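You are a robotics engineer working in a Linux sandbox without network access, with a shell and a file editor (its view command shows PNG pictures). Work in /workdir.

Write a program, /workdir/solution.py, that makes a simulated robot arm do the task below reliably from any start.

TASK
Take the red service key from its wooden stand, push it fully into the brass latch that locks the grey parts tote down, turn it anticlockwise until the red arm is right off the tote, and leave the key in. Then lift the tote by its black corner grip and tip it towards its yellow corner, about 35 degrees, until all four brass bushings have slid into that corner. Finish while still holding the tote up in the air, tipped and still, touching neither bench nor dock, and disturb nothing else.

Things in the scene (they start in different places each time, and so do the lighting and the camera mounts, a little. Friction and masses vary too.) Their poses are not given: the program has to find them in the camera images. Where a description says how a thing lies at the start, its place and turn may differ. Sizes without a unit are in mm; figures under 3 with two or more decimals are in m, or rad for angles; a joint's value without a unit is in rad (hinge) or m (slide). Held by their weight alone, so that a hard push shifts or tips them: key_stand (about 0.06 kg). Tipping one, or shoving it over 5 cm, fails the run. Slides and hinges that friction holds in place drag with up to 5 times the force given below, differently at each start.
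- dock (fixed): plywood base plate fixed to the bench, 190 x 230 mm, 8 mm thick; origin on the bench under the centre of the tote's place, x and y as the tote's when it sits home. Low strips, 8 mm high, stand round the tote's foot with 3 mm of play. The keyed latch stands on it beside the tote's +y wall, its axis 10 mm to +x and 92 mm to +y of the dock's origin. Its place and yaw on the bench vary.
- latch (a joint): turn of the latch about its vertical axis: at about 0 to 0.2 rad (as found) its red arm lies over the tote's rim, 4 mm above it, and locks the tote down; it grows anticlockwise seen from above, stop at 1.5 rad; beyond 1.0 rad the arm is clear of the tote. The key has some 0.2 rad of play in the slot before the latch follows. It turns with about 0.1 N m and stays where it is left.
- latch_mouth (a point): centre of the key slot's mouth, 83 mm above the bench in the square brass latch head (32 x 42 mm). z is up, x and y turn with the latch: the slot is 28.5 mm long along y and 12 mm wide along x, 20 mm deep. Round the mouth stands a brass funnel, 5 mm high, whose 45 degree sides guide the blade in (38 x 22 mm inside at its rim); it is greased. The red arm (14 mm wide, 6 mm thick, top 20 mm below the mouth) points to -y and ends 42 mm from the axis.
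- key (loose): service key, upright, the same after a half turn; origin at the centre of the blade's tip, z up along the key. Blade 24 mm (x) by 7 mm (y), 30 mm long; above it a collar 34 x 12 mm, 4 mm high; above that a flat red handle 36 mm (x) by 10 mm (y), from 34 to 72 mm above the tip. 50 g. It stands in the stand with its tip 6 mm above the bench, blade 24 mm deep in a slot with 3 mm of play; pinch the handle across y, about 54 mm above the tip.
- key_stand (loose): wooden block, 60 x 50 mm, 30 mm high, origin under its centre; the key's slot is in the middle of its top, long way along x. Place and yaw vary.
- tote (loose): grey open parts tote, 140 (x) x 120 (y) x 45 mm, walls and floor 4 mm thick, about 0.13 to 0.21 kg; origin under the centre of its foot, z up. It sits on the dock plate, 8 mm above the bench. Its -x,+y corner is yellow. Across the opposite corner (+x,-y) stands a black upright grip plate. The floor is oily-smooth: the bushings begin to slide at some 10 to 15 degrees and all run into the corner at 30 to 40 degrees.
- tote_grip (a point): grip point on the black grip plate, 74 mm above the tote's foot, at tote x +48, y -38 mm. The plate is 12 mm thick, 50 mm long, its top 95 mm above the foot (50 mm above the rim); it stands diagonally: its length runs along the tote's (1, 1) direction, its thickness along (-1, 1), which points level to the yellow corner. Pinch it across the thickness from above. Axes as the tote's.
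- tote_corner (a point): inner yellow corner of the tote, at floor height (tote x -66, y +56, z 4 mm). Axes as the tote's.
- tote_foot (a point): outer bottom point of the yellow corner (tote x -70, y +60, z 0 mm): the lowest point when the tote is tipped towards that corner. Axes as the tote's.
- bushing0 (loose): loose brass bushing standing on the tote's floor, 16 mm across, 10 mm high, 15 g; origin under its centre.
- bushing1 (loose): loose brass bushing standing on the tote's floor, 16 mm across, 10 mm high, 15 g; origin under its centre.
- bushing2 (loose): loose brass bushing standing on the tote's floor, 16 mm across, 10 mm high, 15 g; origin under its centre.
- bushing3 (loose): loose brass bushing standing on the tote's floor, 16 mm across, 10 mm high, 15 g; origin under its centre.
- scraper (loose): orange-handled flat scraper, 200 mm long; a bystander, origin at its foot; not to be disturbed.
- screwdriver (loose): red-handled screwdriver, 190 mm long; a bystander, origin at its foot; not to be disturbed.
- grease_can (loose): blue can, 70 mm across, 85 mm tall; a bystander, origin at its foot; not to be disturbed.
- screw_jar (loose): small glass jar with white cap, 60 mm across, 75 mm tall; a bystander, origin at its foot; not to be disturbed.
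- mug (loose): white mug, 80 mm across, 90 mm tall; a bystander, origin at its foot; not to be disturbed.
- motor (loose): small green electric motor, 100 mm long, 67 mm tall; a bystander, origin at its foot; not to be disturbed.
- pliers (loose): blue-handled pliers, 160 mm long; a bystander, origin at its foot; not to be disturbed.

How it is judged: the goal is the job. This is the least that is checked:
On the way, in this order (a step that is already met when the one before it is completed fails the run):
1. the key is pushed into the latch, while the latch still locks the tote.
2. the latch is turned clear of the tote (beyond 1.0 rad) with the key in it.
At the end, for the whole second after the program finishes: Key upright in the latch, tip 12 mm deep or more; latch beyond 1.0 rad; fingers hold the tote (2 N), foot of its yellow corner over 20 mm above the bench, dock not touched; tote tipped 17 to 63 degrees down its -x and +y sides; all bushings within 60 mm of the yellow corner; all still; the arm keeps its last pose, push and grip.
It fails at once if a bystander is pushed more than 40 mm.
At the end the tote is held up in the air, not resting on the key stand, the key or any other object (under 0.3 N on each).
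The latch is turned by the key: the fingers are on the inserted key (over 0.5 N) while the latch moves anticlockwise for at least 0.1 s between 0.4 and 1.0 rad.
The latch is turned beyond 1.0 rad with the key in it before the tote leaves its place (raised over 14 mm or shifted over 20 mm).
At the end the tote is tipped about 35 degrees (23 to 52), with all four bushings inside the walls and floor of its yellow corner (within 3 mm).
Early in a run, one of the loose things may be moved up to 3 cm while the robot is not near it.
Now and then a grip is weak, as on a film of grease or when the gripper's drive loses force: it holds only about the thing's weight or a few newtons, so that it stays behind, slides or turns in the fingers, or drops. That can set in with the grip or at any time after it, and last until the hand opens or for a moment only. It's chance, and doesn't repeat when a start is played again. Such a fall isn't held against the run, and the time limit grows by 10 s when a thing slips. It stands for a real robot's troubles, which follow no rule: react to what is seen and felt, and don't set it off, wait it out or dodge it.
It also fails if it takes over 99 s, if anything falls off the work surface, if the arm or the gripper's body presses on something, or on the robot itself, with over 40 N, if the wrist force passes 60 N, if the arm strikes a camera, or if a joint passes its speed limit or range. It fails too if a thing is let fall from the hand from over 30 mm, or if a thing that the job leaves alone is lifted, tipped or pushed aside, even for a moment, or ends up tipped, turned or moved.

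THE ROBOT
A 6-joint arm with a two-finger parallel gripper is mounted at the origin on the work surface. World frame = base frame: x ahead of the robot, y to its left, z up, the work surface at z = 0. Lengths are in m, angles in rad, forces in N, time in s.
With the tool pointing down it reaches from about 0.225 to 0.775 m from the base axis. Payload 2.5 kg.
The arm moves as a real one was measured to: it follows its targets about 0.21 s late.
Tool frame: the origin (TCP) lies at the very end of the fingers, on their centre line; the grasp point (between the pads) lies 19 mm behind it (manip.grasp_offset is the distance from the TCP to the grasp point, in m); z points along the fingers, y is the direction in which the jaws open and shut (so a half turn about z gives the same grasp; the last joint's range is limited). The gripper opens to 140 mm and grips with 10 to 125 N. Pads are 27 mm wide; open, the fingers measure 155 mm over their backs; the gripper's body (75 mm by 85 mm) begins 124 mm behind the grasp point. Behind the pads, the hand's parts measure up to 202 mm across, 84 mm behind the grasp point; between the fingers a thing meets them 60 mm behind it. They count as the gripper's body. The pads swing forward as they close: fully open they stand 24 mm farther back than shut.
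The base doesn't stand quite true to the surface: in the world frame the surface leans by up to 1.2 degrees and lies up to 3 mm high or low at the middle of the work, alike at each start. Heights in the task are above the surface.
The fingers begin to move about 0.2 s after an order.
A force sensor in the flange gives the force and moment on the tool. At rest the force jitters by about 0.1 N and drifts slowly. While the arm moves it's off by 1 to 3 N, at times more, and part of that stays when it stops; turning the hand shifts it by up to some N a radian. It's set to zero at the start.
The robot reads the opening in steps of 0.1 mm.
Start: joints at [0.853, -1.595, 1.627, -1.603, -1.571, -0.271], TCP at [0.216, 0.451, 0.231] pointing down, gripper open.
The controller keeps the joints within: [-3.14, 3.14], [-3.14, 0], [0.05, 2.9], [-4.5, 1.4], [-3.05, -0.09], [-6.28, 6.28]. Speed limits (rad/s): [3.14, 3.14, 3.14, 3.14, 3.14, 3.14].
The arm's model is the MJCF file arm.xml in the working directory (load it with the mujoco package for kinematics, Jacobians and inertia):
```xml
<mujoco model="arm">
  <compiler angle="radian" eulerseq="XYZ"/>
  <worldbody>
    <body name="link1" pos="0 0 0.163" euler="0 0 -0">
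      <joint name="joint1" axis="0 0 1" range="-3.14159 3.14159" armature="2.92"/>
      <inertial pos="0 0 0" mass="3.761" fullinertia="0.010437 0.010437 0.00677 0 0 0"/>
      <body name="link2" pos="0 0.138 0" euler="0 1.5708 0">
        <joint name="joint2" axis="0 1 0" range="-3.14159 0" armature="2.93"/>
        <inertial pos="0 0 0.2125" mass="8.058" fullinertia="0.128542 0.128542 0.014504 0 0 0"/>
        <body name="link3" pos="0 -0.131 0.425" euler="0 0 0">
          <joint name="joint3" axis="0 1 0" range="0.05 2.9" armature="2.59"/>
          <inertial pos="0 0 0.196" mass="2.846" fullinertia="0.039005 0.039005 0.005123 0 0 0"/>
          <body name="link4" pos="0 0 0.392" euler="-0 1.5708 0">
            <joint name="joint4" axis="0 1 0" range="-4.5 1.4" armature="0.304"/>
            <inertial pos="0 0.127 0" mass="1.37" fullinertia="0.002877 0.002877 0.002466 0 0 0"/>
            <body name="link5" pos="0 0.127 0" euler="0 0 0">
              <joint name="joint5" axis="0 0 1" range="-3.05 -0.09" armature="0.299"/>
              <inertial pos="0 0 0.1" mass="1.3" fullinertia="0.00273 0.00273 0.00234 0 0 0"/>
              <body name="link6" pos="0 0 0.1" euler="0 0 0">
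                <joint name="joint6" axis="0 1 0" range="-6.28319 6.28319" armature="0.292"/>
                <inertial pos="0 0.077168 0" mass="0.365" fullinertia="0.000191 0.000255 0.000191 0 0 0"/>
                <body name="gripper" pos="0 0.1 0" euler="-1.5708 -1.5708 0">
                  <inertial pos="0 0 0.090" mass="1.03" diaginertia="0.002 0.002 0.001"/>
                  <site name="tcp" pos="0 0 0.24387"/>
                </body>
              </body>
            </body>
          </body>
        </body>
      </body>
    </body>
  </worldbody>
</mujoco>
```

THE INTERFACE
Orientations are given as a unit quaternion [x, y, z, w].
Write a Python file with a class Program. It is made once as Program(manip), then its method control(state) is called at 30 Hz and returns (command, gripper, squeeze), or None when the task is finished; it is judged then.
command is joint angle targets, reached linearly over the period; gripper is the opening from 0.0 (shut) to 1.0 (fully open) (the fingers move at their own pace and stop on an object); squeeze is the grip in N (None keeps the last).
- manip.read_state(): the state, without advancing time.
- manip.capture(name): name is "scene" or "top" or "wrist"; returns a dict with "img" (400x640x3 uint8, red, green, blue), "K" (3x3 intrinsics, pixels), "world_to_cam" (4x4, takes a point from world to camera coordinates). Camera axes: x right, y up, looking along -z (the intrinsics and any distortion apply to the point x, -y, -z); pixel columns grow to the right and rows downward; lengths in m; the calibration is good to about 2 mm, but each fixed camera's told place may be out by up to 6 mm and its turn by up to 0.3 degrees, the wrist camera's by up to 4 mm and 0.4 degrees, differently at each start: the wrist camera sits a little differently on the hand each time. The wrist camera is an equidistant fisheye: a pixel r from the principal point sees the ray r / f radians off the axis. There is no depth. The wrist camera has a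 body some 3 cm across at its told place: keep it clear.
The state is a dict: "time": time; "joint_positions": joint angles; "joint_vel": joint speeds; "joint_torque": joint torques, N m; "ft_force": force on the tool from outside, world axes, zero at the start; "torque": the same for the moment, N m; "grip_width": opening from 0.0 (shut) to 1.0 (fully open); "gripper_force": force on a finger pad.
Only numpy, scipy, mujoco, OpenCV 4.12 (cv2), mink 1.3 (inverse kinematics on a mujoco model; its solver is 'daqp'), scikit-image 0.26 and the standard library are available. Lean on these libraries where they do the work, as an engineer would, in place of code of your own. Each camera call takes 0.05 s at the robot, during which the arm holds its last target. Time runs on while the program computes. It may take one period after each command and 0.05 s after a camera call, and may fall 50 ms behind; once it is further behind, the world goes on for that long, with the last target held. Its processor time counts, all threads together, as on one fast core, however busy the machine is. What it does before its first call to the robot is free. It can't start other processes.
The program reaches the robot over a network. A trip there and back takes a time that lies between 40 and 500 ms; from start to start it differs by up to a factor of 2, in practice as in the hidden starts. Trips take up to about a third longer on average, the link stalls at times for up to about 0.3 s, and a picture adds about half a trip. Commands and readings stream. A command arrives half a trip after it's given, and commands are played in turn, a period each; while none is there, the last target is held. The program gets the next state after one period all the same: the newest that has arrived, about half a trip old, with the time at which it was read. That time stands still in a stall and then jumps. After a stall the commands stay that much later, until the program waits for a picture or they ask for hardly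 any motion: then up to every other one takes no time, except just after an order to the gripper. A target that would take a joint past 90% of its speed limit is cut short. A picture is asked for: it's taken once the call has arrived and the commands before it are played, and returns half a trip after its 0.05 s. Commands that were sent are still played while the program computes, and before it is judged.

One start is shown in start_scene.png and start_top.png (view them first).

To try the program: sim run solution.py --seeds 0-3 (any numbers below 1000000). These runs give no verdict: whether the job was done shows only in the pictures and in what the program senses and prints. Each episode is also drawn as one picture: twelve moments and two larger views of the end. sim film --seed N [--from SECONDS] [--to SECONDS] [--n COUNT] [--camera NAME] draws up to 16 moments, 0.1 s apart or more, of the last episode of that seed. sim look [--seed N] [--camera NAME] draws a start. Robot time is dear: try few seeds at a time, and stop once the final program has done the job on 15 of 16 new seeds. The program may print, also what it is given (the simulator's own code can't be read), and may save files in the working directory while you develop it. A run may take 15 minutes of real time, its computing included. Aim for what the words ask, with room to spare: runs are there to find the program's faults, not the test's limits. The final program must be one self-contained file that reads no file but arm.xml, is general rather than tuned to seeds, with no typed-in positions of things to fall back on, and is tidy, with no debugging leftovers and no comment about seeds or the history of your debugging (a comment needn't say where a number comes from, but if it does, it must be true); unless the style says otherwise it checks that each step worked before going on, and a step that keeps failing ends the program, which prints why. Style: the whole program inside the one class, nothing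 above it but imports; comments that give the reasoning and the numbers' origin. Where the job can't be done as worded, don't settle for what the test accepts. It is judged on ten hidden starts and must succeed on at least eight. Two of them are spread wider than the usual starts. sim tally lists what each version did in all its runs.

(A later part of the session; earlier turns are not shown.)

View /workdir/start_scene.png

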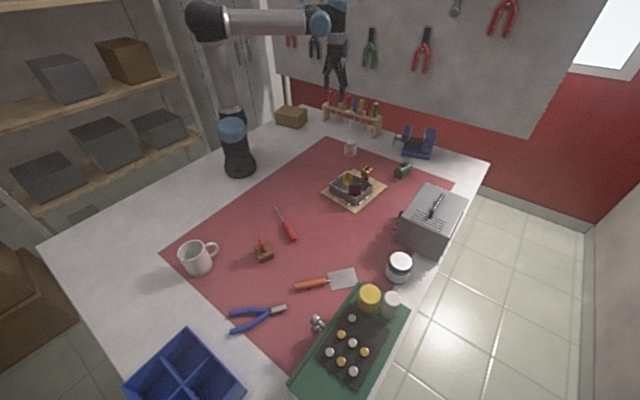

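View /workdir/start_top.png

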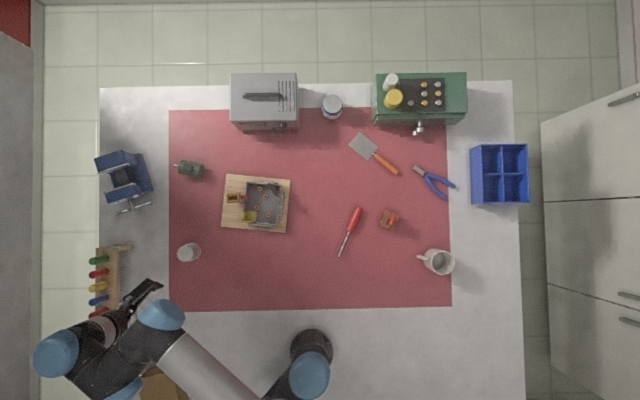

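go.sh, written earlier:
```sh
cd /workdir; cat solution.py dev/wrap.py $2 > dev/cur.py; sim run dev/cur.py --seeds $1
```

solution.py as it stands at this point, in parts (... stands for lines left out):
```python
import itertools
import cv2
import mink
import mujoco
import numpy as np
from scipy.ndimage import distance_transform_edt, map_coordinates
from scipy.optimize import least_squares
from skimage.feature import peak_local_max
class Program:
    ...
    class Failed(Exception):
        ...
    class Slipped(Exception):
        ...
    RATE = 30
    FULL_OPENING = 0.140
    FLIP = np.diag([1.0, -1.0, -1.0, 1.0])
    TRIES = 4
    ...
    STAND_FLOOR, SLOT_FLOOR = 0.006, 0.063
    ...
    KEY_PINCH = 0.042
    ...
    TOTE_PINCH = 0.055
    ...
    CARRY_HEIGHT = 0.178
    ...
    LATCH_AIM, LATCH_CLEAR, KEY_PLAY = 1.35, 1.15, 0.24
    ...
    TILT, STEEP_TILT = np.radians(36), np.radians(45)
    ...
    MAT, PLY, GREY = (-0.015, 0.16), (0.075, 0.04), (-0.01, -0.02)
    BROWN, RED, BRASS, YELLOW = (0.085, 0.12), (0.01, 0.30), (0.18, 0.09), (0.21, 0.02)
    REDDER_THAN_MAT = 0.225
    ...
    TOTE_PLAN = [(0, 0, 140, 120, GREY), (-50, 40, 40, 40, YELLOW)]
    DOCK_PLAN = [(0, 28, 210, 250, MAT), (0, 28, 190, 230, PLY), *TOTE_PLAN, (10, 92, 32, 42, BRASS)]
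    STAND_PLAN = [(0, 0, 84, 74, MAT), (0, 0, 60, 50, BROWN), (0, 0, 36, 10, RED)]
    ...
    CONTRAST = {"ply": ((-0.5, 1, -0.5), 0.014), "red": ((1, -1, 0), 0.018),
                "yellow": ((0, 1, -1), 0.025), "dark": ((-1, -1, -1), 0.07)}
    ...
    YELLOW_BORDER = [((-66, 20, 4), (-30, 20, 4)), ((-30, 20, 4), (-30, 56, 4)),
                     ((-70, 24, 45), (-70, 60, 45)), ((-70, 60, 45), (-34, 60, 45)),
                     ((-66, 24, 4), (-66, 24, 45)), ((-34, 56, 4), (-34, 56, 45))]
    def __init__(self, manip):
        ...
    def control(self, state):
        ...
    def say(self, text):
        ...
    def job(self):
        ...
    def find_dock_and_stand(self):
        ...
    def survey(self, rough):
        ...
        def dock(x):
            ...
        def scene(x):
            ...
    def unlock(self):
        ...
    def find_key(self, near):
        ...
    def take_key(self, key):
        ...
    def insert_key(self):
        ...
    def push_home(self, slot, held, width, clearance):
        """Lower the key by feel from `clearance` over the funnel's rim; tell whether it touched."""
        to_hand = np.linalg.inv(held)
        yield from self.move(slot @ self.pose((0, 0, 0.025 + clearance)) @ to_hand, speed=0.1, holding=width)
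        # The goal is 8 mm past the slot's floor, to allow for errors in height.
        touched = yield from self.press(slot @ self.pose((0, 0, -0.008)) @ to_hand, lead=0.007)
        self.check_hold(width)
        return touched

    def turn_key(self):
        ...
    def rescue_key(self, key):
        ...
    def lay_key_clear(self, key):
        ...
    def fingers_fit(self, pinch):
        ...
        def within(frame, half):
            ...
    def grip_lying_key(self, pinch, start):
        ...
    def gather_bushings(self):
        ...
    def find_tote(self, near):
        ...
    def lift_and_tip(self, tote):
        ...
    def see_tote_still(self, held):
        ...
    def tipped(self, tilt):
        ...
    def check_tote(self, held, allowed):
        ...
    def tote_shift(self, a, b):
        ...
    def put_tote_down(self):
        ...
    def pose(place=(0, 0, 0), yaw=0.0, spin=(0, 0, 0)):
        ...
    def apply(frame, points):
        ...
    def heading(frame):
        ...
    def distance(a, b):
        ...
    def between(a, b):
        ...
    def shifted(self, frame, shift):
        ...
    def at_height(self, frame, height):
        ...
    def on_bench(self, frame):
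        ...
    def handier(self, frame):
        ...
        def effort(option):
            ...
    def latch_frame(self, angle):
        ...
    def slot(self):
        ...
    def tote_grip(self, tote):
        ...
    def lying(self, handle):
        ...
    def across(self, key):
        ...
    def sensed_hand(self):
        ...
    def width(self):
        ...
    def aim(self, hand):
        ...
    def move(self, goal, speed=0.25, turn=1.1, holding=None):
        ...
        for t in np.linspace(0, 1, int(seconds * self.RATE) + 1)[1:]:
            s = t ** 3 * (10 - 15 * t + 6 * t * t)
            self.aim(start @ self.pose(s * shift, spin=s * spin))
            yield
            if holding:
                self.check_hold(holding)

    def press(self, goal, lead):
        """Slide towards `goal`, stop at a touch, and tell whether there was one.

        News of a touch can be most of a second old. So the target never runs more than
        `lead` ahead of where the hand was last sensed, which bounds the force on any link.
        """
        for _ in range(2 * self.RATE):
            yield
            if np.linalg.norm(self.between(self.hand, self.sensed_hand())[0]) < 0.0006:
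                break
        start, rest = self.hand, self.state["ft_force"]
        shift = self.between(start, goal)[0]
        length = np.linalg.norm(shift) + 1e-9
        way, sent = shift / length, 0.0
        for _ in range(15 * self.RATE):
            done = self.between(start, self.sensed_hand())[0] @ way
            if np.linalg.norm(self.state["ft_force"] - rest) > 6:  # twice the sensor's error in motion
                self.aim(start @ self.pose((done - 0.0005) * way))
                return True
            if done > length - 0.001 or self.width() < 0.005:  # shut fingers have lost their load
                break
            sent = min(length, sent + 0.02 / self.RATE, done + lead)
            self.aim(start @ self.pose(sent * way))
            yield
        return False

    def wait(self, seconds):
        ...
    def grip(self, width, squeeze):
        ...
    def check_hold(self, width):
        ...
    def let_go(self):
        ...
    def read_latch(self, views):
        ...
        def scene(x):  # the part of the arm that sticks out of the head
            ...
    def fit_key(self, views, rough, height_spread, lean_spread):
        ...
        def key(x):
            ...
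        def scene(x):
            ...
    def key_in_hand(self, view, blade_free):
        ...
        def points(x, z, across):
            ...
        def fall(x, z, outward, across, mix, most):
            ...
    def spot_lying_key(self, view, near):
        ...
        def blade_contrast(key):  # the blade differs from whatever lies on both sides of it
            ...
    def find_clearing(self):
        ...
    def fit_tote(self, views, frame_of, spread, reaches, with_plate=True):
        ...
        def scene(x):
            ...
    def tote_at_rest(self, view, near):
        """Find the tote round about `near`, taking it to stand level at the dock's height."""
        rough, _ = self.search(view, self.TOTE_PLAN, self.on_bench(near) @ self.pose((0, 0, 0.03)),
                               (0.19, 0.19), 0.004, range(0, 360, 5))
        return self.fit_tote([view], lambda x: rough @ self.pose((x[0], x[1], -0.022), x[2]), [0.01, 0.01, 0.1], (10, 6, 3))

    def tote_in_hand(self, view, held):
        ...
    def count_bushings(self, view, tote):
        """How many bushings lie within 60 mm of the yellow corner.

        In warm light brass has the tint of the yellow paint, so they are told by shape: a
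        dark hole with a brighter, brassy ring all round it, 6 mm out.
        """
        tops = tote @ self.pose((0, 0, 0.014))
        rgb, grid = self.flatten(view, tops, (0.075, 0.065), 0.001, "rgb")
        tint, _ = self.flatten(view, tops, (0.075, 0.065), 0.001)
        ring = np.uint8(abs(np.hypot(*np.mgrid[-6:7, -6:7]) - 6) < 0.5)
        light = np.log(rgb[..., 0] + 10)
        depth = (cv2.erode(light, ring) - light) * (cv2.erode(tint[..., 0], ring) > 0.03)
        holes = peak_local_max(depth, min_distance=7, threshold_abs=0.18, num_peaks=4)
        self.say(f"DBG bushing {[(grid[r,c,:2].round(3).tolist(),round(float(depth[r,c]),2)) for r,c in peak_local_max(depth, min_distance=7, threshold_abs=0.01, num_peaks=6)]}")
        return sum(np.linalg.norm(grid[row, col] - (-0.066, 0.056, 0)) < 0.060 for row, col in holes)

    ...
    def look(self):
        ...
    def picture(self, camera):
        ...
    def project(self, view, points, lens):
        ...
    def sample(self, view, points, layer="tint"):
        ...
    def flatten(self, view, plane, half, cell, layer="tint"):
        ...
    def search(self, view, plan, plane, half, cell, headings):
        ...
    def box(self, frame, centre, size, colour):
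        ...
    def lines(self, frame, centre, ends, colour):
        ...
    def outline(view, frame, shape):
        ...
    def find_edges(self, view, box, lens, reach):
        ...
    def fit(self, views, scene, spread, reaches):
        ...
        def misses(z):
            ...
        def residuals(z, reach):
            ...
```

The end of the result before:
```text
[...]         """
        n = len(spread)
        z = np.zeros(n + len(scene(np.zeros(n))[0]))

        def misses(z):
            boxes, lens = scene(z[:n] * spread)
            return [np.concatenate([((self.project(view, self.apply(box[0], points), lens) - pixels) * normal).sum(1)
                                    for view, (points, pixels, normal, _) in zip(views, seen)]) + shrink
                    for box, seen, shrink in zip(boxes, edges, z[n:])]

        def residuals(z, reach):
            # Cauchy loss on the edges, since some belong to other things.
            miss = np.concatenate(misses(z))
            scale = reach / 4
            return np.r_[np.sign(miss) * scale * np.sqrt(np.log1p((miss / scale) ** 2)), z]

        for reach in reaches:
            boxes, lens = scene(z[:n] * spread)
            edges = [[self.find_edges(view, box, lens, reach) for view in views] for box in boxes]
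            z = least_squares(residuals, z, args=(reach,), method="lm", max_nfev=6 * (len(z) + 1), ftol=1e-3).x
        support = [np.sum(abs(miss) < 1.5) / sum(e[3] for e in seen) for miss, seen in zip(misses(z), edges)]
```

```bash
cd /workdir && cp solution.py dev/solution_before_tweaks.py && python - <<'E'
s=open('solution.py').read()
def rep(a,b):
    global s
    assert s.count(a)==1,(a,s.count(a))
    s=s.replace(a,b)
rep('''        # The goal is 8 mm past the slot's floor, to allow for errors in height.
        touched = yield from self.press(slot @ self.pose((0, 0, -0.008)) @ to_hand, lead=0.007)''',
'''        # The goal is 8 mm past the slot's floor, to allow for errors in height. 11 N lets the
        # funnel straighten a crooked key; it takes about 20 N to push the key up the fingers.
        touched = yield from self.press(slot @ self.pose((0, 0, -0.008)) @ to_hand, lead=0.007, touch=11)''')
rep('''    def press(self, goal, lead):
        """Slide towards `goal`, stop at a touch, and tell whether there was one.

        News of a touch can be most of a second old. So the target never runs more than
        `lead` ahead of where the hand was last sensed, which bounds the force on any link.
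''','''    def press(self, goal, lead, touch=6):
        """Slide towards `goal`, stop at a force of `touch`, and tell whether there was one.

        The usual 6 N is twice the sensor's error in motion. News of a touch can be most of
        a second old, so the target never runs more than `lead` ahead of where the hand was
        last sensed: that bounds the force, however slow the network.
''')
rep('''- rest) > 6:  # twice the sensor's error in motion''','''- rest) > touch:''')
rep('''        return self.fit_tote([view], lambda x: rough @ self.pose((x[0], x[1], -0.022), x[2]), [0.01, 0.01, 0.1], (10, 6, 3))
''','''
        def fit_from(yaw):
            return self.fit_tote([view], lambda x: rough @ self.pose((x[0], x[1], -0.022), yaw + x[2]),
                                 [0.01, 0.01, 0.1], (10, 6, 3))

        # The flat plan leaves out the walls, which can put its heading a step (5 degrees) off.
        return max(map(fit_from, np.radians([-5, 0, 5])), key=lambda result: result[1])
''')
rep('''        holes = peak_local_max(depth, min_distance=7, threshold_abs=0.18, num_peaks=4)
''','''        # Holes lie a bushing's 16 mm apart; the dark gaps between bushings lie nearer to them.
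        holes = peak_local_max(depth, min_distance=13, p_norm=2, footprint=np.ones((5, 5)),
                               exclude_border=False, threshold_abs=0.12, num_peaks=4)
''')
rep('''for r,c in peak_local_max(depth, min_distance=7, threshold_abs=0.01, num_peaks=6)]}")''','''for r,c in peak_local_max(depth, min_distance=13, p_norm=2, footprint=np.ones((5, 5)), exclude_border=False, threshold_abs=0.01, num_peaks=7)]}")''')
open('solution.py','w').write(s)
E
cat dev/t11.py; cat dev/reg.py; cat dev/lib.py; cat dev/wrap.py; cat dev/go.sh; ls data | head -80
```

```text
from lib import *
H=np.linalg.inv(Program.pose((.048,-.038,.055),np.pi/4))
for f,idx in (('580516',(17,18)),('932263',(-3,-1)),('759212',(-1,)),('763544',(18,20)),('28167',(18,20))):
    P,V,d=load(f'data/r_{f}.pkl');P.say=lambda t:print(t) if 'bush' in t else 0
    for i in idx:
        P.sensed_hand=lambda:V[i]['hand'];h,s=P.tote_in_hand(V[i],H);print(f,i,P.count_bushings(V[i],V[i]['hand']@h))
from lib import *
import glob
H=np.linalg.inv(Program.pose((.048,-.038,.055),np.pi/4))
sat,gain,cast=eval(sys.argv[1])
def deg(im):
    f=im.astype(np.float32);g=f.mean(2,keepdims=True);return np.uint8(np.clip((g+(f-g)*sat)*gain*np.array(cast),0,255))
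for f in sys.argv[2:] or '147626 298061 199898 971172 723336 624605 283907 932263 759212'.split():
    d=pickle.load(open(f'data/r_{f}.pkl','rb'));m=M();P=Program(m);V=[];out=[];P.say=lambda t:out.append(t);P.state={'time':0}
    for p in d['pics']: m.v=dict(p,img=deg(p['img']));V.append(P.picture(p['camera']))
    area=P.pose((.5,0,.025));T=V[0]
    rough,e1=P.search(T,P.DOCK_PLAN,area,(.42,.6),.006,range(0,360,6));rough=rough@P.pose((0,0,-.025))
    st,e2=P.search(T,P.STAND_PLAN,area,(.34,.6),.004,range(0,180,30))
    T2=dict(T,tint=T['tint'].copy());cv2.circle(T2['tint'],tuple(int(a) for a in P.project(T,st[:3,3],P.lens)),14,(-1,-1),-1);_,e3=P.search(T2,P.STAND_PLAN,area,(.34,.6),.004,range(0,180,30))
    def dock(x): return rough @ P.pose(x[7:10], x[10], (x[11], x[12], 0))
    x,s=P.fit(V[1:4],lambda x:([P.box(dock(x), (0, 28, 4), (190, 230, 8), "ply")], x[:7]),[0.002] * 3 + [0.0035] * 3 + [0.003] + [0.02] * 3 + [0.1, 0.01, 0.01],(18,8,4,3))
    P.dock=dock(x);P.lens=x[:7];P.read_latch(V[2:4]);o='%s top %.3f %.3f/%.3f dock %.2f z%.1f n%s latch %.2f/%s'%(f,e1,e2,e3,s[0],P.dock[2,3]*1e3,(P.dock[:2,2]*1e3).round(0),P.latch,out[-1][-8:-3])
    if d['dock'] is not None:
        o+=' d%s'%((P.slot()[:3,3]-(d['dock']@P.pose((.01,.092,.063)))[:3,3])*1e3).round(1)
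        K=lambda:' %s/%.2f'%(out[-1].split('[')[2][:4],float(out[-1].split()[-1]))
        P.fit_key([V[3]],P.slot(),.001,.03);o+=' neg'+K()
        P.hand=V[4]['hand'];P.arm.update(np.zeros(6)+[0,-1,1,0,-1,0]);stand=P.on_bench(st)
        s2,_=P.search(V[4],P.STAND_PLAN,stand@P.pose((0,0,.045)),(.11,.11),.002,range(0,180,6));k=P.fit_key([V[4]],P.on_bench(s2)@P.pose((0,0,.006)),.001,.03);o+=' stand'+K()
        if k is not None: P.fit_key(V[4:6],k,.002,.03);o+=K()
        for i in (6,7): P.read_latch([V[i]]);o+=' L%.2f/%s'%(P.latch,out[-1].split('[')[1][:4]);P.fit_key([V[i]],P.slot(),.001,.03);o+=K()
        t,s=P.tote_at_rest(V[8],P.dock);o+=' tote %.2f'%s
        t2,s=P.fit_tote(V[8:10],lambda x:t@P.pose(x[:3],spin=x[3:]),[0.003, 0.003, 0.002, 0.01, 0.01, 0.03], (4, 3, 3));o+=' %.2f'%s
        h=np.linalg.inv(V[10]['hand']@P.pose((0,0,-.022)))@t2
        for i in (10,11,12):
            P.sensed_hand=lambda:V[i]['hand'];h2,s=P.tote_in_hand(V[i],h);o+=' %.2f/%.1f'%(s,P.tote_shift(h,h2)*1e3);h=h2
        o+=' n=%d'%P.count_bushings(V[12],V[12]['hand']@h)
    print(o)
import sys;sys.path.insert(0,'/workdir')
from solution import *
import pickle,time
np.set_printoptions(precision=4,suppress=True,linewidth=200)
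class M:
    def capture(s,c): return s.v
def load(name):
    d=pickle.load(open(name,'rb'));m=M();P=Program(m);V=[]
    for p in d['pics']:
        m.v=p;V.append(P.picture(p['camera']))
    P.lens=d['lens'];P.dock=d['dock'];P.state={'time':0}
    return P,V,d
def draw(P,v,boxes,lens,z=3,reach=3):
    im=cv2.resize(v['img'][:,:,::-1],None,fx=z,fy=z,interpolation=cv2.INTER_CUBIC)
    for b in boxes:
        pts,_=P.outline(v,b[0],b[1])
        for a in P.project(v,P.apply(b[0],pts),lens): cv2.circle(im,tuple(int(q) for q in a*z+(z-1)/2+.5),1,(255,0,0),-1)
        for a in P.find_edges(v,b,lens,reach)[1]: cv2.circle(im,tuple(int(q) for q in a*z+(z-1)/2+.5),1,(0,255,0),-1)
    return im


import pickle as _pk, time as _tm
np.set_printoptions(precision=4, suppress=True, linewidth=200)
_Base = Program
class Program(_Base):
    def __init__(self, manip):
        super().__init__(manip); self._pics=[]; self._log=[]; self._said=[]
    def picture(self, camera):
        v = super().picture(camera)
        self._pics.append(dict(img=v['img'],K=v['K'],world_to_cam=v['world_to_cam'],camera=camera,t=self.state['time'],hand=self.hand.copy(),width=self.width()))
        return v
    def say(self, t):
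        self._said.append((self.state['time'],t)); super().say(t)
    def fault(self, out): return out
    def control(self, state):
        t=_tm.process_time()
        try: out = super().control(state)
        except Exception:
            import traceback; traceback.print_exc(file=__import__('sys').stdout); out=None
        if out is not None: out=self.fault(out)
        self._log.append(dict(state,hand=self.hand.copy(),sensed=self.sensed_hand(),op=self.opening,sq=self.squeeze,cpu=_tm.process_time()-t))
        if out is None:
            name='data/r_%s.pkl'%_tm.strftime('%H%M%S')
            import os
            name='data/r_%d.pkl'%int(abs(self._pics[0]['world_to_cam'][0,3])*1e8%1e6)
            _pk.dump(dict(pics=self._pics,log=self._log,said=self._said,lens=self.lens,dock=getattr(self,'dock',None)),open(name,'wb')); print(name)
        return out
cd /workdir; cat solution.py dev/wrap.py $2 > dev/cur.py; sim run dev/cur.py --seeds $1
old
p0_0.pkl
p1.pkl
r_147626.pkl
r_199898.pkl
r_206465.pkl
r_28167.pkl
r_283907.pkl
r_298061.pkl
r_394973.pkl
r_52960.pkl
r_580516.pkl
r_624605.pkl
r_723336.pkl
r_759212.pkl
r_763544.pkl
r_932263.pkl
r_971172.pkl
r_976166.pkl
```

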